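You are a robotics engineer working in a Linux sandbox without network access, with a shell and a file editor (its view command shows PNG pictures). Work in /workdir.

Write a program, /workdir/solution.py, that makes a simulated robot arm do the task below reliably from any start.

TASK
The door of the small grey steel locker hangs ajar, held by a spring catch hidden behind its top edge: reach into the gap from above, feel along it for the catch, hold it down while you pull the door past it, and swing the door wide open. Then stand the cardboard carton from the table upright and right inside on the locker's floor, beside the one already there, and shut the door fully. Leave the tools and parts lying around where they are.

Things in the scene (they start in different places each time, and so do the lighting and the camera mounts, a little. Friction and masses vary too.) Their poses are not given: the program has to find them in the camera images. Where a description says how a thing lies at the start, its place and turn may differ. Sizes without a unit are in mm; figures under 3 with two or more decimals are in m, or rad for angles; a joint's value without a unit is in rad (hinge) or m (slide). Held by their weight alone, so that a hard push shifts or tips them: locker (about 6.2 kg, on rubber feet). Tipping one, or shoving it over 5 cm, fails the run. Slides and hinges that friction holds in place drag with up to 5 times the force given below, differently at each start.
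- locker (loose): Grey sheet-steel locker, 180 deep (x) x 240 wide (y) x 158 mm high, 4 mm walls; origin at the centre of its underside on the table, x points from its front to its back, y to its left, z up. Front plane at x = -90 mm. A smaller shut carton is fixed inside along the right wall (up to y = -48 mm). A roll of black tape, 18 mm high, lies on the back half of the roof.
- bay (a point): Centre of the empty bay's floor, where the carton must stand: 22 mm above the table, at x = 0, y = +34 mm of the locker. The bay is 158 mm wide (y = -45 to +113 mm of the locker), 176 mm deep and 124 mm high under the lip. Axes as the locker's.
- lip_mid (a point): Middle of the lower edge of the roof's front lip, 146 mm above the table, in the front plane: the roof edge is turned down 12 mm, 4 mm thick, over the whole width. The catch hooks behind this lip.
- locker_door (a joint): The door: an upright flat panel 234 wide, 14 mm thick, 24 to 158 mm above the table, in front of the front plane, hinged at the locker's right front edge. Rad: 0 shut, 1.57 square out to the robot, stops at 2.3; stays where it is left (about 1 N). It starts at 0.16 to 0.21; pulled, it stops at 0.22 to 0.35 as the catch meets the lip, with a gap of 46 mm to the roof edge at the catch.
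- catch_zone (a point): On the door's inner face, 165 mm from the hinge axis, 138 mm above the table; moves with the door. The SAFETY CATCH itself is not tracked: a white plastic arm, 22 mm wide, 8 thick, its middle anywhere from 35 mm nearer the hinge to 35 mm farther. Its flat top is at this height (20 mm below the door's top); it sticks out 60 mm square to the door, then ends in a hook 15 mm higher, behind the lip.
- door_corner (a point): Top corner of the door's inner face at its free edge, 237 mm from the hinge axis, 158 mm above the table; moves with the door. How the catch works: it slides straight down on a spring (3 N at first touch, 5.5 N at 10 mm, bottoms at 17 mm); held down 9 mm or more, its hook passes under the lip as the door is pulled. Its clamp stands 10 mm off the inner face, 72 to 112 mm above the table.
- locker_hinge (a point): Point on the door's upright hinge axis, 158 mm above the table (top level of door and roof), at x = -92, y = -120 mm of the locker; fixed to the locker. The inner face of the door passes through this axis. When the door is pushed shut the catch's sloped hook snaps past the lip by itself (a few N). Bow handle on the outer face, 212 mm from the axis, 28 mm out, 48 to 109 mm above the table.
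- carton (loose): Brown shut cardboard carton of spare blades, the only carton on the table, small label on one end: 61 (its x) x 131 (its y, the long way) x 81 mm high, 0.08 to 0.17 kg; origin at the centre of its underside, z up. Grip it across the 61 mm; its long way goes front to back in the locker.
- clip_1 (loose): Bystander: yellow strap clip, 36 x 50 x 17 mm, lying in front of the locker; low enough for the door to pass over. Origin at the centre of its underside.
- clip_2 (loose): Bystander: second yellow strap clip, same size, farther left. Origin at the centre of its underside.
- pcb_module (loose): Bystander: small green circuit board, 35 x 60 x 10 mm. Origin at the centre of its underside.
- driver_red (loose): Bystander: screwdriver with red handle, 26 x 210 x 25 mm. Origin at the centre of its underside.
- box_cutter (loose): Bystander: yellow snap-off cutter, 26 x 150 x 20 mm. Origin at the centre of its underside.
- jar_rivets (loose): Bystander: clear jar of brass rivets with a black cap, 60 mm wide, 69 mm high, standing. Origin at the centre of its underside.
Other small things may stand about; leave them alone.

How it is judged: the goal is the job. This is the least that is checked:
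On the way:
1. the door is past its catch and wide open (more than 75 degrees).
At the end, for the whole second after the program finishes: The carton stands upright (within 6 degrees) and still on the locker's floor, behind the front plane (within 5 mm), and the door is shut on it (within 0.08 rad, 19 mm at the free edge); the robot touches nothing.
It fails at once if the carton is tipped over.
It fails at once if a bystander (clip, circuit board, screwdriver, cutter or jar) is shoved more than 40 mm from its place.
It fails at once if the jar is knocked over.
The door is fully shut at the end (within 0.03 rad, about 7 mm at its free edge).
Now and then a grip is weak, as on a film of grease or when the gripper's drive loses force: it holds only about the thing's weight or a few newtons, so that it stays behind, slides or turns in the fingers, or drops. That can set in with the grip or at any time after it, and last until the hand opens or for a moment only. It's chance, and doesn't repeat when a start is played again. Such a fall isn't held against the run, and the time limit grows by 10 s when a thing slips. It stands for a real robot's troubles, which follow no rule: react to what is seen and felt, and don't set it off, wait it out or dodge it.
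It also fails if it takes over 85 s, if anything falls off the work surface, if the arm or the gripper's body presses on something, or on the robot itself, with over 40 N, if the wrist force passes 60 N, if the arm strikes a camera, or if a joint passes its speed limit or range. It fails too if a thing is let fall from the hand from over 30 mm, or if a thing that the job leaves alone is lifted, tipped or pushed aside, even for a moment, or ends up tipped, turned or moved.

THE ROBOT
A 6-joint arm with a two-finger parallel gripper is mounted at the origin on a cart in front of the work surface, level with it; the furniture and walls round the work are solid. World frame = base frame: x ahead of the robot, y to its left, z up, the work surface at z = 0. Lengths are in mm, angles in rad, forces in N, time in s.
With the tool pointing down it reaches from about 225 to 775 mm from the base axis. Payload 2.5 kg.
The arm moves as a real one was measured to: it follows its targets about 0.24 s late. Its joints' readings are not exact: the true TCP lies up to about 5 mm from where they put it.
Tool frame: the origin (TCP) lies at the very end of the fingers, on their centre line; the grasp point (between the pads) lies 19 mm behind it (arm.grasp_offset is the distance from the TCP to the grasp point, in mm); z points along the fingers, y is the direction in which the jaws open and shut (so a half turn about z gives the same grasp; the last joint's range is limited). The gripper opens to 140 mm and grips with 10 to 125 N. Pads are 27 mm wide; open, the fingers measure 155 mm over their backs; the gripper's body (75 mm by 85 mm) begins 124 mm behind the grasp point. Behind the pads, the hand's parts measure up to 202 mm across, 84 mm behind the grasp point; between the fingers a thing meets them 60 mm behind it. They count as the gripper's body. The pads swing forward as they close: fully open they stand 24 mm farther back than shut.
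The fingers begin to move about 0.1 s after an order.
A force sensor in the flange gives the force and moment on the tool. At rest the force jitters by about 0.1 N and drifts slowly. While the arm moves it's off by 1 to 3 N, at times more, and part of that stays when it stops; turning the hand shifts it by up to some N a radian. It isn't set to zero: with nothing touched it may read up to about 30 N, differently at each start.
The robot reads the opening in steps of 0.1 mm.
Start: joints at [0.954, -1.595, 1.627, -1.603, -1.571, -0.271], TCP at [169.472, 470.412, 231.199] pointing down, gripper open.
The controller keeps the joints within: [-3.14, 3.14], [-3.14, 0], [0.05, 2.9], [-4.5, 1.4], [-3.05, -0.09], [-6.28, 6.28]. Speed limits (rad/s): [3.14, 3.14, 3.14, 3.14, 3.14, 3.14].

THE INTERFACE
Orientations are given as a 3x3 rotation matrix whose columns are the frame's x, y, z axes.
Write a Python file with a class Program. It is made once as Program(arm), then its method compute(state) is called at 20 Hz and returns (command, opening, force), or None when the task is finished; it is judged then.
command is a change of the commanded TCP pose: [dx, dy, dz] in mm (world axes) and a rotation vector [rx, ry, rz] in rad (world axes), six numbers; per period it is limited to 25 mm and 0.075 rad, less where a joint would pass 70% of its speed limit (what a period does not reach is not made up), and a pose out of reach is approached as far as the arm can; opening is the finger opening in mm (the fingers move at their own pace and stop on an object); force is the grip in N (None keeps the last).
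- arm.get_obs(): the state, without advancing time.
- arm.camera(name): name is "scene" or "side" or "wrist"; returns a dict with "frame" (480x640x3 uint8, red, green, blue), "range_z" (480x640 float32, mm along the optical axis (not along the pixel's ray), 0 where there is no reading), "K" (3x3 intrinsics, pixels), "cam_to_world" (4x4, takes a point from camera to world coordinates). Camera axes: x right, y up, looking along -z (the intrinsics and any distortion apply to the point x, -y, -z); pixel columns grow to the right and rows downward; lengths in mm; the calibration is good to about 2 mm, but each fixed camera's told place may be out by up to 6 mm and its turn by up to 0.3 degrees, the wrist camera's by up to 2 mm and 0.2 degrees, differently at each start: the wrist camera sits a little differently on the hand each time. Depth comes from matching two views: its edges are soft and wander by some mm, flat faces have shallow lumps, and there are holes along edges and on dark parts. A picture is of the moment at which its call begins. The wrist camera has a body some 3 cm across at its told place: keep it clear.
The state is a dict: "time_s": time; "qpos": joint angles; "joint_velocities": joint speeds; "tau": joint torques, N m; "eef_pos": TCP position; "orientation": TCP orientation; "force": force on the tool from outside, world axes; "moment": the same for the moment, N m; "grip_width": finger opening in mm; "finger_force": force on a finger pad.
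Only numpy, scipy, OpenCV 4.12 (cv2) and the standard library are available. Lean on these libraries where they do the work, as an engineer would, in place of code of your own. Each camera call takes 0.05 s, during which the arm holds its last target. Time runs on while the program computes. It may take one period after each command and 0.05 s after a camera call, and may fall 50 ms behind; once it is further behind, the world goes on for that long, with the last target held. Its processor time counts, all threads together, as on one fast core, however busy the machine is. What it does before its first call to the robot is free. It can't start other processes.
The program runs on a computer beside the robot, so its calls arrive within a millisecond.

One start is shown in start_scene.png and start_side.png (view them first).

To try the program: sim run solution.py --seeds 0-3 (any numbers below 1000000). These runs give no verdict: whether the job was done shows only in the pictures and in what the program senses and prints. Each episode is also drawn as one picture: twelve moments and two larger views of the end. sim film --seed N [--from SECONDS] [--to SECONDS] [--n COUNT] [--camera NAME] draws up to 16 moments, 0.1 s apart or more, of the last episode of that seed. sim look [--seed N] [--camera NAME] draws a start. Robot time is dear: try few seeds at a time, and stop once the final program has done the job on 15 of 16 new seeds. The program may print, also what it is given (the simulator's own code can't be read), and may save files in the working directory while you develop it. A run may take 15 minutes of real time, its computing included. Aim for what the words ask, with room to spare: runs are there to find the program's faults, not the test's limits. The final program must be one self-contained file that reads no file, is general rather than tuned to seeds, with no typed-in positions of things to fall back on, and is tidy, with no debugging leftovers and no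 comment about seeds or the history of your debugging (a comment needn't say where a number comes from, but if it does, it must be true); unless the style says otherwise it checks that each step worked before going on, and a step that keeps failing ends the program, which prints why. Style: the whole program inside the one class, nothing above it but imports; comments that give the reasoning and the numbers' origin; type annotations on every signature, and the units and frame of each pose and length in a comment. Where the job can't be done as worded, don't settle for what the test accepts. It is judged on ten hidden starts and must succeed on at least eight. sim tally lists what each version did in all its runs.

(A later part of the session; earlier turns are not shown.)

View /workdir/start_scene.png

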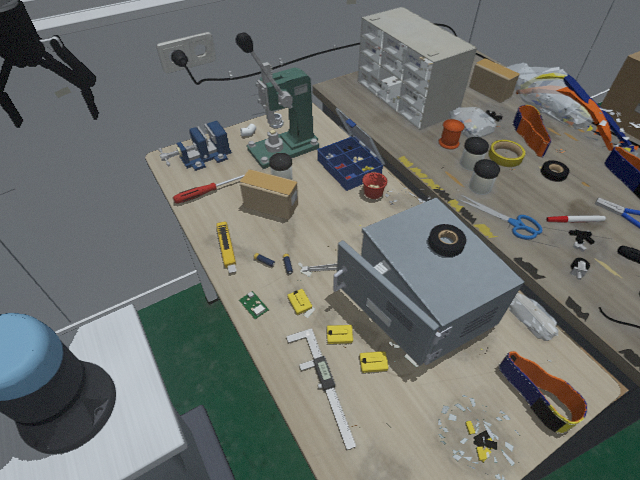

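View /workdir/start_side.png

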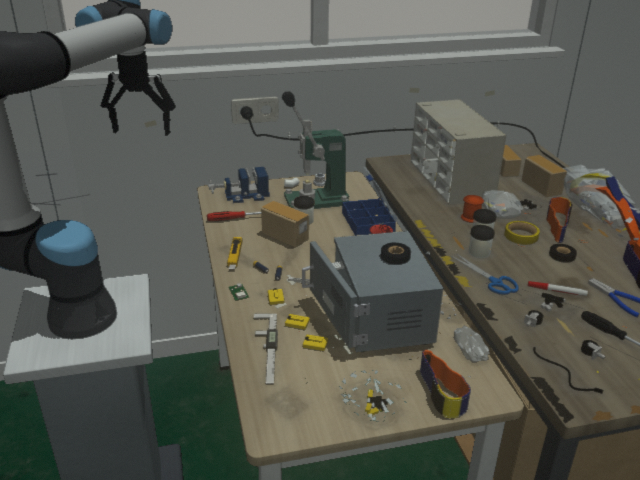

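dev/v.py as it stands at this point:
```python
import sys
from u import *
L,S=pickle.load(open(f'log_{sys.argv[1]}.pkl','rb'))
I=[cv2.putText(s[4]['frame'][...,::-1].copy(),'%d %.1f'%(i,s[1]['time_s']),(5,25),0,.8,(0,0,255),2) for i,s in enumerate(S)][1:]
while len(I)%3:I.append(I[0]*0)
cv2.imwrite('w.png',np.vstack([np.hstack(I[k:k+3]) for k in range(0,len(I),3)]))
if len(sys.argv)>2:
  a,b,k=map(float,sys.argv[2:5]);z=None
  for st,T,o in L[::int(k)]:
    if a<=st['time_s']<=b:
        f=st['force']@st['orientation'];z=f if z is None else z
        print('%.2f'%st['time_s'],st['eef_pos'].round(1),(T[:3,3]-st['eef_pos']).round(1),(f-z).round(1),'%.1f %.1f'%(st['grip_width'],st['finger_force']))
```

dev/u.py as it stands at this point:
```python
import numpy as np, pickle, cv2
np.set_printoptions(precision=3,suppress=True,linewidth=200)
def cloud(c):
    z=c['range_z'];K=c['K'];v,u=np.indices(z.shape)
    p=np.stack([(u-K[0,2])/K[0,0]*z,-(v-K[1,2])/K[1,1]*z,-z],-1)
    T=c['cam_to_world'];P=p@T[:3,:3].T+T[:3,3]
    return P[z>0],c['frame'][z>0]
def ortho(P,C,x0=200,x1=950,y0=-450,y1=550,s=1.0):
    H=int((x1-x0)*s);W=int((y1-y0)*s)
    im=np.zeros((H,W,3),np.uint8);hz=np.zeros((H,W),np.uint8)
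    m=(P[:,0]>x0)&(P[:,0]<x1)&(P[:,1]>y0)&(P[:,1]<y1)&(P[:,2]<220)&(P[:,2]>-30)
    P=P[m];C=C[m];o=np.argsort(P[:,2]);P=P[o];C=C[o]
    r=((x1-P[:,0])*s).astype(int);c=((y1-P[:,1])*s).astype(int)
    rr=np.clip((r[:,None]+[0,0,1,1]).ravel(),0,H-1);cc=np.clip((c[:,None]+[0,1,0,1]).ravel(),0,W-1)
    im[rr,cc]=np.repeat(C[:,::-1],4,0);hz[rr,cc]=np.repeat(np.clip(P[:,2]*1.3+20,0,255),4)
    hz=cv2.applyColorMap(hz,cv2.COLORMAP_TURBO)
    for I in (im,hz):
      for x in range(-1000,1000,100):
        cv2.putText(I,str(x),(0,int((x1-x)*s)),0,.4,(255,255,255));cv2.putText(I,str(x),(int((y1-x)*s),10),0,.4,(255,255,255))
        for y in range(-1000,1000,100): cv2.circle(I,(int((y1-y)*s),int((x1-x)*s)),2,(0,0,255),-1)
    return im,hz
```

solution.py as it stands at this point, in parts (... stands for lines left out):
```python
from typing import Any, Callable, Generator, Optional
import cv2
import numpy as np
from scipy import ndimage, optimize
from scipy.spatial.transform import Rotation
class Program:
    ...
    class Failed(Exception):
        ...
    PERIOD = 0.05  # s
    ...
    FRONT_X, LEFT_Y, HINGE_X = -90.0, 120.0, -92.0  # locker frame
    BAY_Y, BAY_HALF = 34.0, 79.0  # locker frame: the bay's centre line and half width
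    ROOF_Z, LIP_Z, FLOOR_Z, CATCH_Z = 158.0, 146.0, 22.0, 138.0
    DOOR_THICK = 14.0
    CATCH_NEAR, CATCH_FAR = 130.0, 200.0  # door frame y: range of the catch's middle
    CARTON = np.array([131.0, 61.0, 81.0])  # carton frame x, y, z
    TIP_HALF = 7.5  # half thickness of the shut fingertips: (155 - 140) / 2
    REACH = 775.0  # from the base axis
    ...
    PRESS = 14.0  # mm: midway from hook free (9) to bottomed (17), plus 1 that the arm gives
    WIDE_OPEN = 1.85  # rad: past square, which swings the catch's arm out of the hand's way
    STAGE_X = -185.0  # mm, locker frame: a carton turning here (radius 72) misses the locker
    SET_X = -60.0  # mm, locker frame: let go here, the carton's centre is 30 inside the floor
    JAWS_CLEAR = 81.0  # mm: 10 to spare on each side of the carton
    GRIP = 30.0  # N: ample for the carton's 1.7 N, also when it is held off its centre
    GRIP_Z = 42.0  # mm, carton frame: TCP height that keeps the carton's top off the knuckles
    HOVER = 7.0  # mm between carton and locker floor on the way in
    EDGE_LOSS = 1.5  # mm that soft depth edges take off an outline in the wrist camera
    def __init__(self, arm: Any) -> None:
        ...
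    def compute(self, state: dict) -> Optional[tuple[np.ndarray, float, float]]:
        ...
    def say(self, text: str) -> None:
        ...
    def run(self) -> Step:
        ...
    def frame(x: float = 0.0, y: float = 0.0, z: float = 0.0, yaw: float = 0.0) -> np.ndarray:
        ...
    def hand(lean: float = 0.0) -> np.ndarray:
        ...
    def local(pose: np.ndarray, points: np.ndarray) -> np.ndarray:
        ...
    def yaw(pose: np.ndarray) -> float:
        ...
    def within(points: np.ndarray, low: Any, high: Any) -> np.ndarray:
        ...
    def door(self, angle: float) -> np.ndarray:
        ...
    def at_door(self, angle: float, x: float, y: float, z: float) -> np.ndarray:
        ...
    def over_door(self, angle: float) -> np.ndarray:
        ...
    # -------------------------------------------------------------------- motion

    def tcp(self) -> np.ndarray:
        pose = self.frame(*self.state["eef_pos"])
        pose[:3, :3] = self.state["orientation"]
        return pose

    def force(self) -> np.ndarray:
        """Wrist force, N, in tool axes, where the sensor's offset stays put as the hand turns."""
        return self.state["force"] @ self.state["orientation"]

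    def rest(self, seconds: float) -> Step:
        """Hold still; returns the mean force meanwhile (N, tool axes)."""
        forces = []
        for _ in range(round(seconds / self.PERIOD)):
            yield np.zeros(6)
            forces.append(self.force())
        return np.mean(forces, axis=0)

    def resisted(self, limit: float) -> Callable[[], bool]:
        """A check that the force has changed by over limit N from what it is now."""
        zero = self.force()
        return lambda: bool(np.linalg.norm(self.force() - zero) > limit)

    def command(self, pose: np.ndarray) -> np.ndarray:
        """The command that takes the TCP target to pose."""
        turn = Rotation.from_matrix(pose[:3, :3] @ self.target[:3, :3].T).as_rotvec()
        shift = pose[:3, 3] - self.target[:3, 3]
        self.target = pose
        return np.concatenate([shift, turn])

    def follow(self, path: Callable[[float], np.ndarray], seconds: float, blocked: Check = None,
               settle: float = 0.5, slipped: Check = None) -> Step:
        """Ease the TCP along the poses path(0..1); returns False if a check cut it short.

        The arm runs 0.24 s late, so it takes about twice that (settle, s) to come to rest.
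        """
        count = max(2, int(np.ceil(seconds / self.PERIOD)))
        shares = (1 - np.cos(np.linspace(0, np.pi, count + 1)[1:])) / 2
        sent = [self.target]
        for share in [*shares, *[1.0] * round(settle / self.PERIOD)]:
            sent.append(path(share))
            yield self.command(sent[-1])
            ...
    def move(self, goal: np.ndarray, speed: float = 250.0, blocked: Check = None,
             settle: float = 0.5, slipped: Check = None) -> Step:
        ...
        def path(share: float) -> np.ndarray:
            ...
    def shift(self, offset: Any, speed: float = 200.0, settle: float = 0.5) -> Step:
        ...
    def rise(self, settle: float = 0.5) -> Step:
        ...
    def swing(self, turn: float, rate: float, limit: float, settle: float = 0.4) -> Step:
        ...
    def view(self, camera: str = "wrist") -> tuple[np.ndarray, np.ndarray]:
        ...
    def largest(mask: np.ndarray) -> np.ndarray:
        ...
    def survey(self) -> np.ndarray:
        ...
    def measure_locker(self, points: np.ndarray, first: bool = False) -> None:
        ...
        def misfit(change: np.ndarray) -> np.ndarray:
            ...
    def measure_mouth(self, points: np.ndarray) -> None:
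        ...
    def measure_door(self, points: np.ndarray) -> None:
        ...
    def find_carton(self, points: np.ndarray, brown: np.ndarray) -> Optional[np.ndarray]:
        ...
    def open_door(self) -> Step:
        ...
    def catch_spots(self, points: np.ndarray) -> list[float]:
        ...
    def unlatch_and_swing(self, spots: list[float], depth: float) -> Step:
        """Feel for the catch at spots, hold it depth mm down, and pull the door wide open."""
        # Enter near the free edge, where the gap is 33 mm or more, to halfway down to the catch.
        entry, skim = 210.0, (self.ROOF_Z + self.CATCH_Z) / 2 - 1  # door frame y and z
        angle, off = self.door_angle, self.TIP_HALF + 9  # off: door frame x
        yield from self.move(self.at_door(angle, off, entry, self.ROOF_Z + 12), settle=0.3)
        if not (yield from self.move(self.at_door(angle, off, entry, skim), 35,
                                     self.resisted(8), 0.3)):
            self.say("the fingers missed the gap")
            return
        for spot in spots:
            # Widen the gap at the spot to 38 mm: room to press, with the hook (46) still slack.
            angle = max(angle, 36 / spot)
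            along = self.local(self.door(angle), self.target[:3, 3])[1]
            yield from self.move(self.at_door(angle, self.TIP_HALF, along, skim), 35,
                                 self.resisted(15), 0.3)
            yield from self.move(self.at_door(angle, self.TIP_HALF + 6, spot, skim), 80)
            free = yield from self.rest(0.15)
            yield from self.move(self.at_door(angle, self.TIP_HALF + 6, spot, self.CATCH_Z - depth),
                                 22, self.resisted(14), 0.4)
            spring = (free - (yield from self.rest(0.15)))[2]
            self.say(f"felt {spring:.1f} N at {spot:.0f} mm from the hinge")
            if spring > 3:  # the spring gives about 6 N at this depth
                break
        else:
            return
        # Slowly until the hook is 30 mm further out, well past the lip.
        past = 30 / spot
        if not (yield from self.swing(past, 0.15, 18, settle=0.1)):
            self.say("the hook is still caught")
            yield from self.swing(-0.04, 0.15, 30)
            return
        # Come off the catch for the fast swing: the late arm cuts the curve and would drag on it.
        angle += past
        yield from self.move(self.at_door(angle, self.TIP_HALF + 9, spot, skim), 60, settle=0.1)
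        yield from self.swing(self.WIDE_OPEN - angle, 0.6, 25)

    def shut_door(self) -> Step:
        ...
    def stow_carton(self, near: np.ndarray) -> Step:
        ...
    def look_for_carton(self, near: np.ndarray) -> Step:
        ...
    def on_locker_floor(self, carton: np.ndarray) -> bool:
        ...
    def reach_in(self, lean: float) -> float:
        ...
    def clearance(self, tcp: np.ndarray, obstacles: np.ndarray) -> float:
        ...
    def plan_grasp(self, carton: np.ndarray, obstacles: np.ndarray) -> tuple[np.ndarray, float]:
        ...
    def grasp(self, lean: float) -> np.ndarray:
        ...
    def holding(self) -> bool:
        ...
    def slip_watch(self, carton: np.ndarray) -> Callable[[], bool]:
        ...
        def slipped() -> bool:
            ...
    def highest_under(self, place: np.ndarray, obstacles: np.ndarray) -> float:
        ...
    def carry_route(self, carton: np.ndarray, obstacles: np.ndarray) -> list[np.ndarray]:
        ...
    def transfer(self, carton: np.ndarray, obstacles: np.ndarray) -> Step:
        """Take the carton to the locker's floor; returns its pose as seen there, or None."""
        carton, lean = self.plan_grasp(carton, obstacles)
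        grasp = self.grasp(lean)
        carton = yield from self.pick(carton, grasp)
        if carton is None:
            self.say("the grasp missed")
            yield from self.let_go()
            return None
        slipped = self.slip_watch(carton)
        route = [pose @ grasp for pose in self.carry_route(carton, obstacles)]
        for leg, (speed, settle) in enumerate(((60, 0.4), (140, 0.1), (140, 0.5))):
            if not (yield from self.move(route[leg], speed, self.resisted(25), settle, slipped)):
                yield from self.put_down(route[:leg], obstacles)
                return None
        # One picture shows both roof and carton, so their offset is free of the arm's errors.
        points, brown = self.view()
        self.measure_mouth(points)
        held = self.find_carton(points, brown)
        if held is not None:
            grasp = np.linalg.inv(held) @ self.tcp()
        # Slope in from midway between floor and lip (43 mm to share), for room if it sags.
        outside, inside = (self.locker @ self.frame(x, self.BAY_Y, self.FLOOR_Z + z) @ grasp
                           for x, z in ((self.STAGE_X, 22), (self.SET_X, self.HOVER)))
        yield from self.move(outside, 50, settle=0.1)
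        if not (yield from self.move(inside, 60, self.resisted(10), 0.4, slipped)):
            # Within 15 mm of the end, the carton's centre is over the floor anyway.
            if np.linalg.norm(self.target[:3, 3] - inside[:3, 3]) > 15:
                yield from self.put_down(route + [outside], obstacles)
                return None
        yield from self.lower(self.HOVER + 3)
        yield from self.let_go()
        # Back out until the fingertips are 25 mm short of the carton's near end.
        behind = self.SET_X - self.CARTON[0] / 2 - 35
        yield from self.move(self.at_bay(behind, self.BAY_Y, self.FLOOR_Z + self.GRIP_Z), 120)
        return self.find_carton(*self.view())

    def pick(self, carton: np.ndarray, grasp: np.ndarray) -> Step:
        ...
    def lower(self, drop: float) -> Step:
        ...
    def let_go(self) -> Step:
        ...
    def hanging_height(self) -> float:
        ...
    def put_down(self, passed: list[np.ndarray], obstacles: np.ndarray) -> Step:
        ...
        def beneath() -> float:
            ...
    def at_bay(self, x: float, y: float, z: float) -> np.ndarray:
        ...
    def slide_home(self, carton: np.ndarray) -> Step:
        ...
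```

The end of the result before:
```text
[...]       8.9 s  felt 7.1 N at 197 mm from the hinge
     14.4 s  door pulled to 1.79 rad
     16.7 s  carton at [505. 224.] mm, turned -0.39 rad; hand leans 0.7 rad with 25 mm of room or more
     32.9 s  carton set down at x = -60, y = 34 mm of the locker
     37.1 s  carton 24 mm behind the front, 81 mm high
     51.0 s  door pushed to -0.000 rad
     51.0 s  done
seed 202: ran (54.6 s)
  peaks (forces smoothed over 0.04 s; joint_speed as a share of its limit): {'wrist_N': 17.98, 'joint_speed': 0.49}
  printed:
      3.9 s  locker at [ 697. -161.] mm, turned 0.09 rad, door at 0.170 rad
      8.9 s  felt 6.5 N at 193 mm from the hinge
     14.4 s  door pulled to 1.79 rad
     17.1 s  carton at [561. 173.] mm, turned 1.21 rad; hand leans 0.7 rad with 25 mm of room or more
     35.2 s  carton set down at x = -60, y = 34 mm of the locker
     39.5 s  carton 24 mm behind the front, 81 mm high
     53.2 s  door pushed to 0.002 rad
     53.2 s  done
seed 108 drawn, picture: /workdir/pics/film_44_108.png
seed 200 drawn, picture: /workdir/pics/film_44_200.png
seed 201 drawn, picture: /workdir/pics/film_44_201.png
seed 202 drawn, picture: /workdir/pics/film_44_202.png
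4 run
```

```bash
cd /workdir; cat solution.py dev/dbg.txt - > dev/d.py <<'E'

_Q=Program
class Program(_Q):
    def put_down(s,*a):
        s.view(); raise s.Failed('dbg'); yield
E
sim run dev/d.py --seeds 200 | tee dev/out; cd dev; python3 v.py $(grep -o 'log .*' out | cut -c5-) 10 30 5
```

View /workdir/pics/film_44_200.png

```text
seed 200: ran (30.2 s)
  peaks (forces smoothed over 0.04 s; joint_speed as a share of its limit): {'wrist_N': 7.5, 'joint_speed': 0.48}
  printed:
      0.0 s     L [ 714.9 -117.1    3.1] -0.150
      4.2 s     L [ 722.7 -115.3   -3.3] -0.120
      4.2 s  locker at [ 723. -115.] mm, turned -0.12 rad, door at 0.162 rad
      9.9 s  felt 6.3 N at 156 mm from the hinge
     15.6 s  door pulled to 1.77 rad
     17.8 s     C [616.5 165.2  -3.3] -1.084 up [0.006 0.   ]
     17.8 s  carton at [616. 165.] mm, turned 2.06 rad; hand leans 0.55 rad with 12 mm of room or more
     20.9 s     C [614.4 162.1  -3.5] 2.042 up [-0.    -0.001]
     28.9 s  giving up: dbg
    log 4.70
seed 200 drawn, picture: /workdir/pics/film_45_200.png
1 run
10.10 [613.3 -67.1 121.2] [-1.8 -0.  -0.5] [0. 0. 0.] 0.0 3.1
10.35 [611.9 -67.1 121.5] [-6.8 -0.4 -0.7] [ 1.  -5.7  0.4] -0.0 3.0
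10.60 [606.2 -67.3 121.4] [-9.9 -1.1 -0.7] [-1.  -5.6  0.8] -0.0 3.0
10.85 [598.  -68.  121.4] [-9.7 -1.7 -0.7] [-2.3 -6.6  1.9] -0.0 3.0
11.10 [590.1 -69.  121.4] [-6.3 -1.6 -0.6] [-2.  -8.   0.6] -0.0 3.0
11.35 [585.3 -69.9 121.3] [-1.9 -0.8  0.3] [-2.1 -7.3  0.9] -0.0 3.0
11.60 [584.3 -70.  123.9] [ 1.5  0.  16.5] [-2.1 -7.1  2.4] -0.0 2.7
11.85 [585.5 -70.  137.3] [0.4 0.2 6.5] [ 2.3 -4.9  7.3] 0.0 0.0
12.10 [585.3 -70.  142.8] [-7.4 -1.6  1. ] [ 1.8 -5.5  7.1] 0.0 0.0
12.35 [578.1 -71.7 143.6] [-18.4  -5.9   0.1] [  3.6 -13.    9.4] -0.0 2.6
12.60 [561.2 -77.1 143.7] [-26.7 -13.1   0. ] [  1.3 -10.6   7.8] -0.0 1.3
12.85 [537.3 -89.2 143.9] [-29.6 -22.   -0.1] [  3.  -12.1   8. ] -0.0 1.3
13.10 [ 511.3 -109.3  143.8] [-26.5 -30.1  -0.1] [  6.8 -11.9   7.5] -0.0 1.3
13.35 [ 488.4 -136.3  143.7] [-18.9 -34.3   0. ] [  9.1 -15.4   7.3] -0.0 1.3
13.60 [ 472.4 -166.5  143.7] [-10.2 -32.7   0.1] [ 14.5 -16.1   6.8] -0.0 1.2
13.85 [ 464.  -194.9  143.7] [ -3.7 -25.5   0. ] [ 18.3 -14.2   7.1] -0.0 1.2
14.10 [ 461.2 -216.5  143.7] [ -0.8 -14.4   0.1] [ 22.7 -12.9   7.9] -0.0 1.1
14.35 [ 460.8 -228.1  143.7] [-0.2 -3.7  0. ] [ 23.8 -12.4   7.6] -0.0 1.1
14.60 [ 460.8 -231.   143.7] [-0.2 -0.8  0. ] [ 24.4 -12.6   7.4] -0.0 1.1
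14.85 [ 460.3 -231.3  147. ] [ 0.2 -0.5 48.1] [ 22.6 -10.9   9.5] -0.0 0.8
15.10 [ 461.2 -232.4  188.3] [-0.6  0.6 29.7] [ 22.9 -10.3   7.2] -0.0 0.0
15.35 [ 460.8 -232.1  213.4] [-0.3  0.3  4.6] [ 23.2 -10.6   6.6] -0.0 0.0
15.65 [ 460.5 -231.9  217.6] [0.6 3.8 0.5] [ 22.6 -10.4   6.7] -0.0 0.0
15.90 [ 461.6 -225.8  218.1] [ 6.6 37.9  1.1] [22.3 -9.4  7.6] -0.0 0.0
16.15 [ 468.6 -189.2  219. ] [13.  77.   2.1] [22.  -8.2  6.8] 0.0 0.0
16.40 [ 482.1 -119.1  220.9] [ 15.9 100.2   2.6] [20.9 -7.8  7.3] 0.0 0.0
16.65 [498.6 -30.4 223.2] [ 15.  100.3   2.6] [ 20.5 -11.2   6.3] -0.0 0.0
16.90 [513.7  56.5 225.6] [11.1 76.7  1.8] [ 19.8 -11.8   6. ] -0.0 0.0
17.15 [524.  121.4 227.3] [ 4.8 34.7  0.7] [ 19.3 -11.9   6.8] -0.0 0.0
17.40 [528.  150.1 227.9] [0.8 6.1 0.1] [ 18.9 -11.    6.8] -0.0 0.0
17.65 [528.6 155.3 227.9] [0.1 0.8 0.1] [ 19.8 -10.9   7. ] -0.0 0.0
17.95 [528.7 156.  228. ] [ 0.8  0.  -0.3] [ 19.9 -11.    7.4] -0.0 0.0
18.20 [529.9 156.  227.6] [ 4.6 -0.1 -1.9] [ 20.3 -10.7   7.1] 59.9 0.0
18.45 [534.3 155.9 225.7] [ 8.9 -0.4 -3.7] [22.2 -9.8  6.6] 81.0 0.0
18.70 [542.6 155.6 222.2] [12.5 -0.7 -5.1] [ 25.  -10.2   8.5] 81.0 0.0
18.95 [553.8 155.2 217.3] [15.2 -0.9 -6. ] [29.9 -6.2  8.9] 81.0 0.0
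19.20 [567.1 154.8 211.5] [16.4 -1.1 -6.2] [34.4 -3.8 11.1] 81.0 0.0
19.45 [581.3 154.1 205.4] [16.2 -1.1 -5.8] [36.4  2.4 13.7] 81.0 0.0
19.70 [595.3 153.3 199.9] [14.  -0.8 -5.2] [36.8  5.  14.3] 81.0 0.0
19.95 [607.8 152.5 195.3] [10.3 -0.4 -4.2] [37.7 10.5 15.1] 81.0 0.0
20.20 [617.1 152.1 191.6] [ 5.9 -0.2 -2.6] [35.1 12.7 15. ] 81.0 0.0
20.45 [622.2 151.9 189.4] [ 1.6  0.  -0.6] [36.7 14.8 15.6] 81.0 0.0
20.70 [623.6 151.9 188.7] [ 0.2 -0.   0. ] [35.4 16.  15.6] 81.0 0.0
21.00 [623.8 151.9 188.7] [-0.1 -0.2 -5.1] [35.1 16.  15.4] 81.0 0.0
21.25 [623.8 151.5 180.7] [ -1.5  -1.5 -42.5] [35.9 16.  15. ] 81.0 0.0
21.50 [623.1 150.1 142.5] [ -1.9  -1.4 -42.7] [36.  15.9 15.5] 81.0 0.0
21.75 [621.7 148.9 107.9] [ -0.4  -0.3 -11.2] [34.5 15.6 15.7] 81.0 0.0
22.00 [621.4 148.7  96.9] [ -0.1  -0.  -18.1] [35.4 15.3 15.8] 81.0 0.0
22.25 [621.4 148.6  80. ] [ -0.2   0.  -26.5] [35.5 15.9 15.1] 81.0 0.0
22.50 [621.3 148.6  56.9] [ -0.1   0.  -18. ] [35.  16.4 15.9] 81.0 0.0
22.75 [621.2 148.6  42.2] [ 0.  -0.  -3.7] [34.5 15.9 15.7] 81.0 0.0
23.00 [621.2 148.6  38.9] [ 0.  -0.  -0.5] [35.6 15.1 15.4] 81.0 0.0
23.25 [621.2 148.6  38.5] [ 0.  0. -0.] [35.5 15.1 15.7] 67.0 0.0
23.50 [621.4 148.6  38.6] [-0.1 -0.  -0.2] [36.1 15.2 13.7] 60.2 30.4
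23.75 [621.4 148.6  38.6] [-0.1  0.   0.3] [36.1 15.4 13.6] 60.2 30.4
24.15 [621.1 148.6  40.4] [ 0.1  0.  12.1] [34.7 15.6 17. ] 60.2 30.3
24.45 [621.1 148.6  53.7] [ 0.1  0.  21.3] [34.3 15.1 18.3] 60.2 30.3
24.75 [621.3 148.6  73.8] [-0.   0.1 14.8] [33.8 16.2 17.8] 60.2 30.3
25.10 [621.2 148.6  87.2] [-0.   0.1  1.8] [33.8 16.  17.4] 60.2 30.3
25.40 [621.2 148.6  88.7] [-2.2  0.3  0.3] [33.3 15.5 17.1] 60.2 30.3
25.70 [613.6 149.5  88.8] [-34.1   4.2   0.2] [33.5 16.5 17.7] 60.2 30.3
26.00 [584.6 153.   89.1] [-7.4  0.1 -0.1] [34.3 16.  17. ] 60.2 30.3
26.35 [577.3 151.7  88.9] [-2.2 -7.4  0.1] [34.8 15.6 17.4] 60.2 30.3
26.65 [574.7 142.4  88.9] [ -3.8 -16.1   0.1] [36.2 14.6 19.3] 60.2 30.3
26.95 [570.9 125.1  88.9] [ -5.8 -24.    0.1] [37.9 12.2 19. ] 60.2 30.3
27.25 [565.5 100.8  88.8] [ -7.5 -30.    0.2] [38.7  8.4 20. ] 60.2 30.3
27.60 [557.5  66.5  88.6] [ -7.  -28.1   0.4] [36.4  2.9 20.6] 60.2 30.3
27.90 [550.3  36.2  88.4] [ -7.1 -29.2   0.6] [37.5 -2.9 18.2] 60.2 30.3
28.20 [543.2   6.7  88.2] [ -6.5 -27.4   0.8] [34.6 -8.  17.2] 60.2 30.3
28.50 [537.  -18.8  88.1] [0.9 3.2 0.9] [32.4 -9.9 15.2] 60.2 30.3
28.75 [537.9 -14.6  88.4] [2.5 9.8 0.6] [32.3 -9.2 16.1] 60.2 30.3
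```

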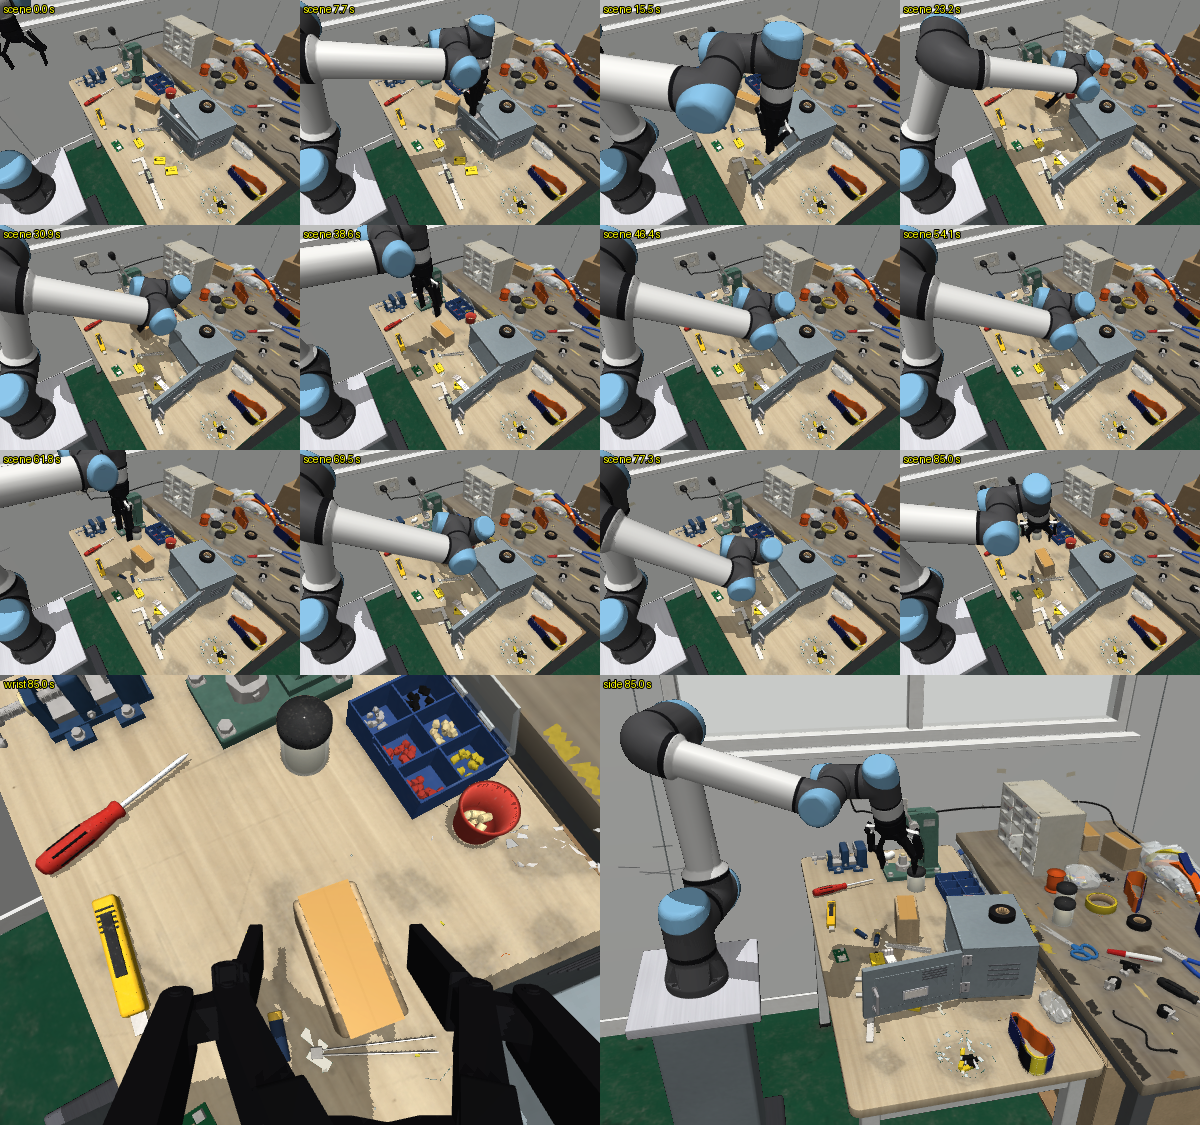

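```bash
cd /workdir/dev; python3 - <<'E'
from u import *
import glob
for f in sorted(glob.glob('log_*.pkl')):
    L,S=pickle.load(open(f,'rb'));A=[l[0] for l in L];free=np.array([s['finger_force']==0 for s in A])
    F=np.array([s['force'] for s in A]);R=np.array([s['orientation'] for s in A]);T=np.einsum('ni,nij->nj',F,R)
    M=np.concatenate([np.tile(np.eye(3),(len(R),1,1)),R],2)[free].reshape(-1,6);x=np.linalg.lstsq(M,F[free].ravel(),rcond=None)[0]
    ok=free[8:]&free[:-8]
    print(f,x.round(1),(M@x-F[free].ravel()).std().round(1),[np.linalg.norm(X[8:]-X[:-8],axis=1)[ok].max().round(1) for X in (F,T)])
E
```

```text
log_0.31.pkl [ -2.3  -1.6 -11.2  -0.3   2.2  -0.9] 0.7 [np.float64(5.2), np.float64(8.4)]
log_0.86.pkl [-2.7 -2.  -7.4 -3.4  5.1 -4.4] 0.7 [np.float64(6.0), np.float64(5.4)]
log_3.50.pkl [ 2.1 -1.4  0.4  1.7  0.7  0.2] 0.7 [np.float64(4.3), np.float64(4.7)]
log_3.64.pkl [-7.5 -1.7 -6.2  0.2  3.6 -0.7] 0.7 [np.float64(5.2), np.float64(6.7)]
log_4.06.pkl [  2.   -1.7 -11.    9.1  -1.6   1.1] 0.7 [np.float64(7.2), np.float64(5.9)]
log_4.70.pkl [ 4.7 15.6 19.4 -0.1 -0.3  5.1] 0.7 [np.float64(4.5), np.float64(11.5)]
log_4.75.pkl [ 5.   4.3 -0.7 -0.7 -0.1  1.4] 0.7 [np.float64(4.3), np.float64(7.6)]
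log_9.11.pkl [-4.7  1.8 -5.1 -3.8 -2.6 -2.6] 0.7 [np.float64(5.8), np.float64(6.2)]
```

```bash
cd /workdir; python3 - <<'E'
s=open('solution.py').read()
i=s.index("    def force(");j=s.index("    def command(")
s=s[:i]+'''    def rest(self, seconds: float) -> Step:
        """Hold still; returns the mean wrist force meanwhile (N, world axes)."""
        forces = []
        for _ in range(round(seconds / self.PERIOD)):
            yield np.zeros(6)
            forces.append(self.state["force"])
        return np.mean(forces, axis=0)

    def resisted(self, limit: float) -> Callable[[], bool]:
        """A check that the wrist force has changed by over limit N from what it is now.

        Turning the hand shifts the reading by up to about 10 N a radian, so a fresh zero is taken
        every 0.3 rad.
        """
        zero = self.state

        def check() -> bool:
            nonlocal zero
            change = np.linalg.norm(self.state["force"] - zero["force"])
            turn = Rotation.from_matrix(self.state["orientation"] @ zero["orientation"].T)
            if turn.magnitude() > 0.3:
                zero = self.state
            return bool(change > limit)

        return check

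'''+s[j:]
a="(free - (yield from self.rest(0.15)))[2]";assert a in s
s=s.replace(a,"((yield from self.rest(0.15)) - free)[2]")
s=s.replace("self.resisted(25), settle, slipped","self.resisted(20), settle, slipped")
open('solution.py','w').write(s)
E
grep -n "self.force" solution.py; sim run solution.py --seeds 200,300,301,302,303,304,305,306
```

```text
seed 200: ran (56.1 s)
  peaks (forces smoothed over 0.04 s; joint_speed as a share of its limit): {'wrist_N': 17.59, 'joint_speed': 0.48}
  printed:
      4.2 s  locker at [ 723. -115.] mm, turned -0.12 rad, door at 0.162 rad
      9.9 s  felt 6.2 N at 156 mm from the hinge
     15.6 s  door pulled to 1.77 rad
     17.8 s  carton at [616. 165.] mm, turned 2.06 rad; hand leans 0.55 rad with 12 mm of room or more
     36.8 s  carton set down at x = -61, y = 35 mm of the locker
     41.0 s  carton 26 mm behind the front, 82 mm high
     54.8 s  door pushed to 0.001 rad
     54.8 s  done
seed 300: ran (54.06 s, 0.06 s of it while the program computed)
  peaks (forces smoothed over 0.04 s; joint_speed as a share of its limit): {'wrist_N': 16.32, 'joint_speed': 0.45}
  printed:
      4.2 s  locker at [ 715. -139.] mm, turned -0.09 rad, door at 0.186 rad
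      9.5 s  felt 8.1 N at 169 mm from the hinge
     15.1 s  door pulled to 1.80 rad
     17.5 s  carton at [596. 172.] mm, turned 0.77 rad; hand leans 0.7 rad with 25 mm of room or more
     34.4 s  carton set down at x = -60, y = 34 mm of the locker
     38.6 s  carton 25 mm behind the front, 81 mm high
     52.7 s  door pushed to -0.001 rad
     52.7 s  done
seed 301: ran (54.95 s, 0.2 s of it while the program computed)
  peaks (forces smoothed over 0.04 s; joint_speed as a share of its limit): {'wrist_N': 17.94, 'joint_speed': 0.6}
  printed:
      3.9 s  locker at [ 660. -141.] mm, turned 0.18 rad, door at 0.158 rad
      9.4 s  felt 6.3 N at 170 mm from the hinge
     14.9 s  door pulled to 1.78 rad
     17.5 s  carton at [525. 154.] mm, turned -1.06 rad; hand leans 0.7 rad with 25 mm of room or more
     35.5 s  carton set down at x = -60, y = 35 mm of the locker
     39.8 s  carton 25 mm behind the front, 81 mm high
     53.6 s  door pushed to 0.001 rad
     53.6 s  done
seed 302: ran (53.15 s, 0.05 s of it while the program computed)
  peaks (forces smoothed over 0.04 s; joint_speed as a share of its limit): {'wrist_N': 16.8, 'joint_speed': 0.51}
  printed:
      4.0 s  locker at [682. -48.] mm, turned 0.03 rad, door at 0.201 rad
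      8.9 s  felt 5.9 N at 198 mm from the hinge
     14.4 s  door pulled to 1.80 rad
     16.9 s  carton at [546. 243.] mm, turned -0.28 rad; hand leans 0.7 rad with 25 mm of room or more
     33.6 s  carton set down at x = -60, y = 34 mm of the locker
     37.9 s  carton 23 mm behind the front, 81 mm high
     51.8 s  door pushed to 0.003 rad
     51.8 s  done
seed 303: ran (55.55 s)
  peaks (forces smoothed over 0.04 s; joint_speed as a share of its limit): {'wrist_N': 18.76, 'joint_speed': 0.48}
  printed:
      4.1 s  locker at [ 672. -164.] mm, turned -0.08 rad, door at 0.171 rad
      9.9 s  felt 5.6 N at 151 mm from the hinge
     15.6 s  door pulled to 1.78 rad
     17.9 s  carton at [604. 145.] mm, turned 1.34 rad; hand leans 0.7 rad with 21 mm of room or more
     36.0 s  carton set down at x = -60, y = 34 mm of the locker
     40.2 s  carton 25 mm behind the front, 81 mm high
     54.2 s  door pushed to 0.002 rad
     54.2 s  done
seed 304: ran (54.85 s)
  peaks (forces smoothed over 0.04 s; joint_speed as a share of its limit): {'wrist_N': 16.84, 'joint_speed': 0.43}
  printed:
      3.9 s  locker at [686. -19.] mm, turned 0.06 rad, door at 0.175 rad
     10.1 s  felt 6.7 N at 133 mm from the hinge
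     15.8 s  door pulled to 1.76 rad
     18.2 s  carton at [608. 267.] mm, turned -0.51 rad; hand leans 0.7 rad with 11 mm of room or more
     35.5 s  carton set down at x = -60, y = 34 mm of the locker
     39.8 s  carton 27 mm behind the front, 81 mm high
     53.5 s  door pushed to -0.001 rad
     53.5 s  done
seed 305: ran (52.4 s, 0.05 s of it while the program computed)
  peaks (forces smoothed over 0.04 s; joint_speed as a share of its limit): {'wrist_N': 15.52, 'joint_speed': 0.61}
  printed:
      4.0 s  locker at [704. -23.] mm, turned 0.03 rad, door at 0.163 rad
      9.2 s  felt 6.7 N at 184 mm from the hinge
     14.8 s  door pulled to 1.79 rad
     16.9 s  carton at [580. 195.] mm, turned -0.09 rad; hand leans 0.7 rad with 25 mm of room or more
     33.0 s  carton set down at x = -60, y = 35 mm of the locker
     37.2 s  carton 26 mm behind the front, 81 mm high
     51.0 s  door pushed to -0.001 rad
     51.0 s  done
seed 306: ran (56.18 s, 0.07 s of it while the program computed)
  peaks (forces smoothed over 0.04 s; joint_speed as a share of its limit): {'wrist_N': 16.86, 'joint_speed': 0.59}
  printed:
      3.9 s  locker at [ 684. -168.] mm, turned 0.15 rad, door at 0.160 rad
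      9.4 s  felt 7.3 N at 169 mm from the hinge
     14.9 s  door pulled to 1.79 rad
     18.0 s  carton at [540. 259.] mm, turned -0.09 rad; hand leans 0.7 rad with 25 mm of room or more
     36.5 s  carton set down at x = -60, y = 34 mm of the locker
     40.8 s  carton 24 mm behind the front, 81 mm high
     54.8 s  door pushed to 0.001 rad
     54.8 s  done
seed 200 drawn, picture: /workdir/pics/film_53_200.png
seed 300 drawn, picture: /workdir/pics/film_53_300.png
seed 301 drawn, picture: /workdir/pics/film_53_301.png
seed 302 drawn, picture: /workdir/pics/film_53_302.png
seed 303 drawn, picture: /workdir/pics/film_53_303.png
seed 304 drawn, picture: /workdir/pics/film_53_304.png
seed 305 drawn, picture: /workdir/pics/film_53_305.png
seed 306 drawn, picture: /workdir/pics/film_53_306.png
8 run
```

```bash
cd /workdir; sim run solution.py --seeds 307-315 | grep -v drawn; python3 -c "
import cv2,glob,numpy as np
f=sorted(glob.glob('pics/film_*_3[01][0-9].png'));T=[]
for x in f:
    i=cv2.imread(x);T.append(np.hstack([cv2.resize(i[50:215,70:270],(300,248)),cv2.resize(i[500:665,970:1170],(300,248))]))
cv2.imwrite('dev/m.png',np.vstack([np.hstack((T+[T[0]*0]*2)[k:k+3]) for k in range(0,18,3)]))"; sim tally
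```

View /workdir/dev/m.png

```text
seed 307: ran (54.51 s, 0.11 s of it while the program computed)
  peaks (forces smoothed over 0.04 s; joint_speed as a share of its limit): {'wrist_N': 16.41, 'joint_speed': 0.57}
  printed:
      3.9 s  locker at [683. -28.] mm, turned 0.17 rad, door at 0.172 rad
     10.2 s  felt 6.0 N at 130 mm from the hinge
     15.9 s  door pulled to 1.79 rad
     18.1 s  carton at [616. 180.] mm, turned -0.22 rad; hand leans 0.7 rad with 25 mm of room or more
     34.8 s  carton set down at x = -60, y = 34 mm of the locker
     39.1 s  carton 25 mm behind the front, 81 mm high
     53.2 s  door pushed to 0.000 rad
     53.2 s  done
seed 308: ran (52.78 s, 0.07 s of it while the program computed)
  peaks (forces smoothed over 0.04 s; joint_speed as a share of its limit): {'wrist_N': 16.36, 'joint_speed': 0.52}
  printed:
      4.0 s  locker at [713. -21.] mm, turned 0.02 rad, door at 0.198 rad
      9.4 s  felt 7.3 N at 162 mm from the hinge
     15.1 s  door pulled to 1.76 rad
     17.2 s  carton at [607. 205.] mm, turned 0.43 rad; hand leans 0.7 rad with 25 mm of room or more
     33.5 s  carton set down at x = -60, y = 35 mm of the locker
     37.9 s  carton 26 mm behind the front, 81 mm high
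     51.4 s  door pushed to 0.003 rad
     51.4 s  done
seed 309: ran (55.75 s, 0.05 s of it while the program computed)
  peaks (forces smoothed over 0.04 s; joint_speed as a share of its limit): {'wrist_N': 16.45, 'joint_speed': 0.48}
  printed:
      4.0 s  locker at [ 690. -148.] mm, turned 0.05 rad, door at 0.208 rad
      9.8 s  felt 6.6 N at 144 mm from the hinge
     15.4 s  door pulled to 1.77 rad
     18.1 s  carton at [577. 203.] mm, turned 1.34 rad; hand leans 0.7 rad with 25 mm of room or more
     36.4 s  carton set down at x = -60, y = 35 mm of the locker
     40.6 s  carton 25 mm behind the front, 81 mm high
     54.4 s  door pushed to 0.001 rad
     54.4 s  done
seed 310: ran (54.16 s, 0.06 s of it while the program computed)
  peaks (forces smoothed over 0.04 s; joint_speed as a share of its limit): {'wrist_N': 15.83, 'joint_speed': 0.47}
  printed:
      4.0 s  locker at [730. -36.] mm, turned 0.08 rad, door at 0.182 rad
     10.2 s  felt 5.9 N at 131 mm from the hinge
     15.9 s  door pulled to 1.75 rad
     18.1 s  carton at [583. 201.] mm, turned -0.82 rad; hand leans 0.7 rad with 25 mm of room or more
     34.8 s  carton set down at x = -60, y = 34 mm of the locker
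     39.1 s  carton 26 mm behind the front, 81 mm high
     52.8 s  door pushed to 0.000 rad
     52.8 s  done
seed 311: ran (55.81 s, 0.21 s of it while the program computed)
  peaks (forces smoothed over 0.04 s; joint_speed as a share of its limit): {'wrist_N': 17.41, 'joint_speed': 0.41}
  printed:
      3.9 s  locker at [ 669. -136.] mm, turned 0.08 rad, door at 0.171 rad
     10.1 s  felt 6.4 N at 135 mm from the hinge
     15.8 s  door pulled to 1.77 rad
     18.6 s  carton at [512. 233.] mm, turned -0.56 rad; hand leans 0.7 rad with 25 mm of room or more
     36.4 s  carton set down at x = -60, y = 34 mm of the locker
     40.7 s  carton 27 mm behind the front, 81 mm high
     54.5 s  door pushed to 0.001 rad
     54.5 s  done
seed 312: ran (51.9 s, 0.05 s of it while the program computed)
  peaks (forces smoothed over 0.04 s; joint_speed as a share of its limit): {'wrist_N': 14.84, 'joint_speed': 0.49}
  printed:
      4.2 s  locker at [713. -74.] mm, turned -0.19 rad, door at 0.208 rad
      9.2 s  felt 5.9 N at 199 mm from the hinge
     14.7 s  door pulled to 1.80 rad
     16.6 s  carton at [573. 144.] mm, turned -0.42 rad; hand leans 0.7 rad with 25 mm of room or more
     32.2 s  carton set down at x = -60, y = 34 mm of the locker
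     36.5 s  carton 24 mm behind the front, 81 mm high
     50.5 s  door pushed to -0.001 rad
     50.5 s  done
seed 313: ran (53.91 s, 0.11 s of it while the program computed)
  peaks (forces smoothed over 0.04 s; joint_speed as a share of its limit): {'wrist_N': 14.48, 'joint_speed': 0.52}
  printed:
      4.1 s  locker at [ 717. -153.] mm, turned -0.02 rad, door at 0.161 rad
      9.5 s  felt 5.7 N at 173 mm from the hinge
     15.1 s  door pulled to 1.78 rad
     17.5 s  carton at [621. 148.] mm, turned -0.37 rad; hand leans 0.7 rad with 25 mm of room or more
     34.5 s  carton set down at x = -60, y = 34 mm of the locker
     38.8 s  carton 25 mm behind the front, 81 mm high
     52.6 s  door pushed to -0.000 rad
     52.6 s  done
seed 314: ran (52.0 s)
  peaks (forces smoothed over 0.04 s; joint_speed as a share of its limit): {'wrist_N': 19.24, 'joint_speed': 0.56}
  printed:
      4.0 s  locker at [740. -38.] mm, turned 0.04 rad, door at 0.205 rad
      9.2 s  felt 5.6 N at 168 mm from the hinge
     14.8 s  door pulled to 1.78 rad
     16.9 s  carton at [565. 174.] mm, turned -0.23 rad; hand leans 0.7 rad with 25 mm of room or more
     32.6 s  carton set down at x = -60, y = 34 mm of the locker
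     36.9 s  carton 23 mm behind the front, 81 mm high
     50.6 s  door pushed to 0.002 rad
     50.6 s  done
seed 315: ran (56.95 s)
  peaks (forces smoothed over 0.04 s; joint_speed as a share of its limit): {'wrist_N': 18.78, 'joint_speed': 0.54}
  printed:
      3.9 s  locker at [707. -45.] mm, turned 0.10 rad, door at 0.180 rad
      9.7 s  felt 6.6 N at 145 mm from the hinge
     15.3 s  door pulled to 1.78 rad
     17.6 s  carton at [594. 176.] mm, turned -2.20 rad; hand leans 0.55 rad with 11 mm of room or more
     37.5 s  carton set down at x = -60, y = 35 mm of the locker
     41.7 s  carton 25 mm behind the front, 81 mm high
     55.6 s  door pushed to 0.002 rad
     55.6 s  done
9 run
version 1, dev/cap.py: 4 runs, on seeds 0-3; peak wrist force 0 N, highest fall 0 mm, largest shift of a thing to be left alone 0 mm
version 2, dev/ex.py: 1 runs, on seeds 0; peak wrist force 1 N, highest fall 0 mm, largest shift of a thing to be left alone 0 mm
version 3, dev/d.py: 2 runs, on seeds 0-1; peak wrist force 19 N, highest fall 0 mm, largest shift of a thing to be left alone 0 mm
version 4, dev/d.py: 4 runs, on seeds 1-4; peak wrist force 60 N, highest fall 0 mm, largest shift of a thing to be left alone 3 mm
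version 5, dev/d.py: 4 runs, on seeds 4,9,12,14; peak wrist force 60 N, highest fall 0 mm, largest shift of a thing to be left alone 0 mm
version 6, dev/inj.py: 4 runs, on seeds 0,2-3,12; peak wrist force 25 N, highest fall 18 mm, largest shift of a thing to be left alone 12 mm
version 7, dev/inj.py: 3 runs, on seeds 0,2,9; peak wrist force 20 N, highest fall 20 mm, largest shift of a thing to be left alone 5 mm
version 8, dev/blind.py: 2 runs, on seeds 1,9; peak wrist force 8 N, highest fall 0 mm, largest shift of a thing to be left alone 0 mm
version 9, solution.py: 16 runs, on seeds 100-115; peak wrist force 19 N, highest fall 0 mm, largest shift of a thing to be left alone 0 mm
version 10, solution.py: 4 runs, on seeds 108,200-202; peak wrist force 22 N, highest fall 0 mm, largest shift of a thing to be left alone 0 mm
version 11, dev/d.py: 1 runs, on seeds 200; peak wrist force 8 N, highest fall 0 mm, largest shift of a thing to be left alone 0 mm
version 12, solution.py as it stands: 17 runs, on seeds 200,300-315; peak wrist force 19 N, highest fall 0 mm, largest shift of a thing to be left alone 0 mm
```

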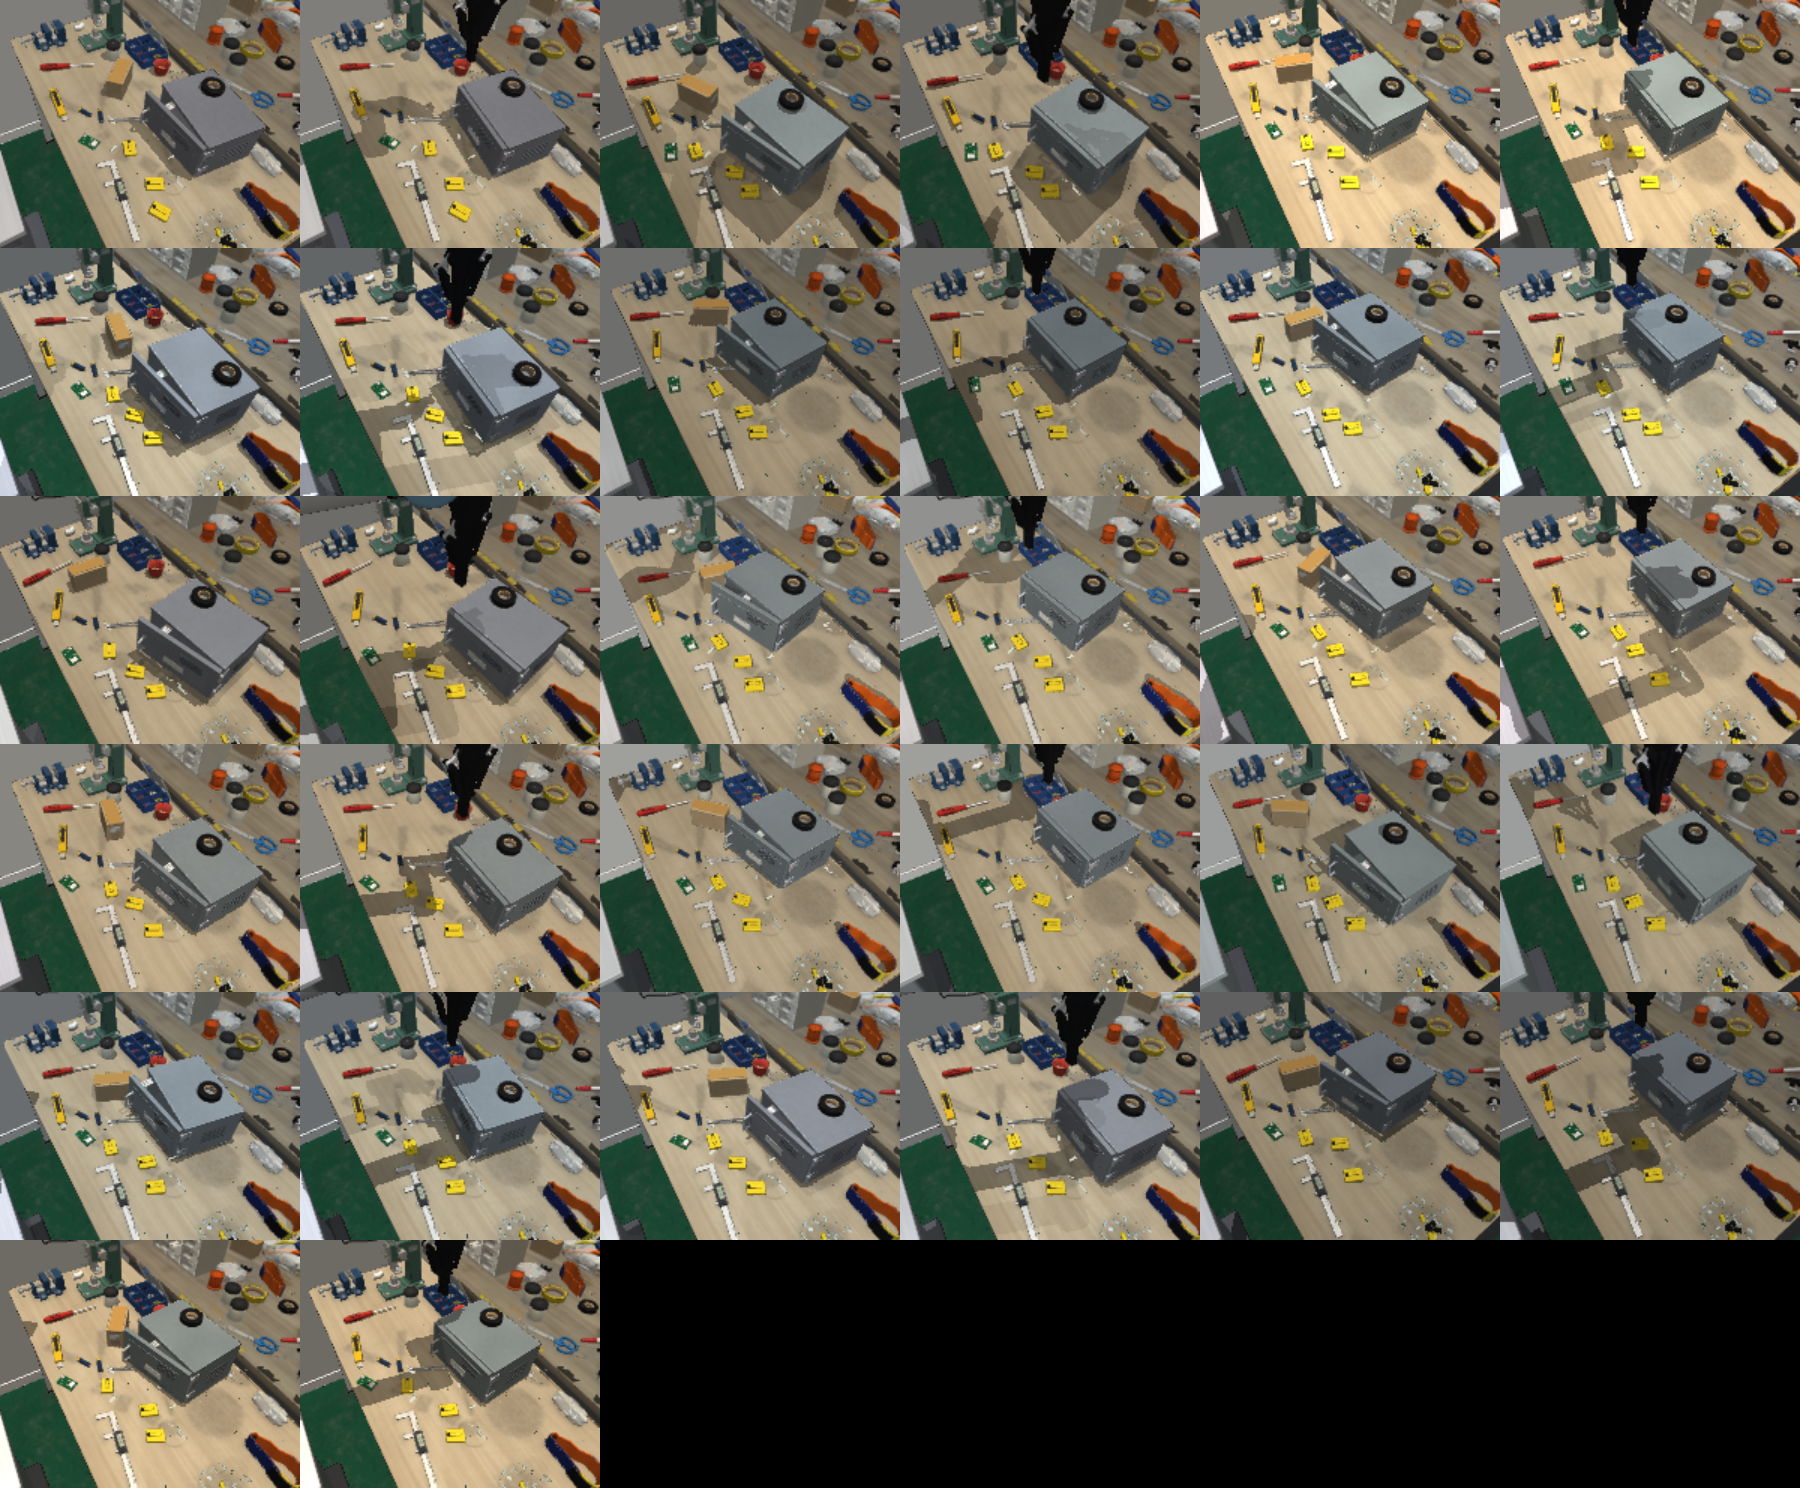

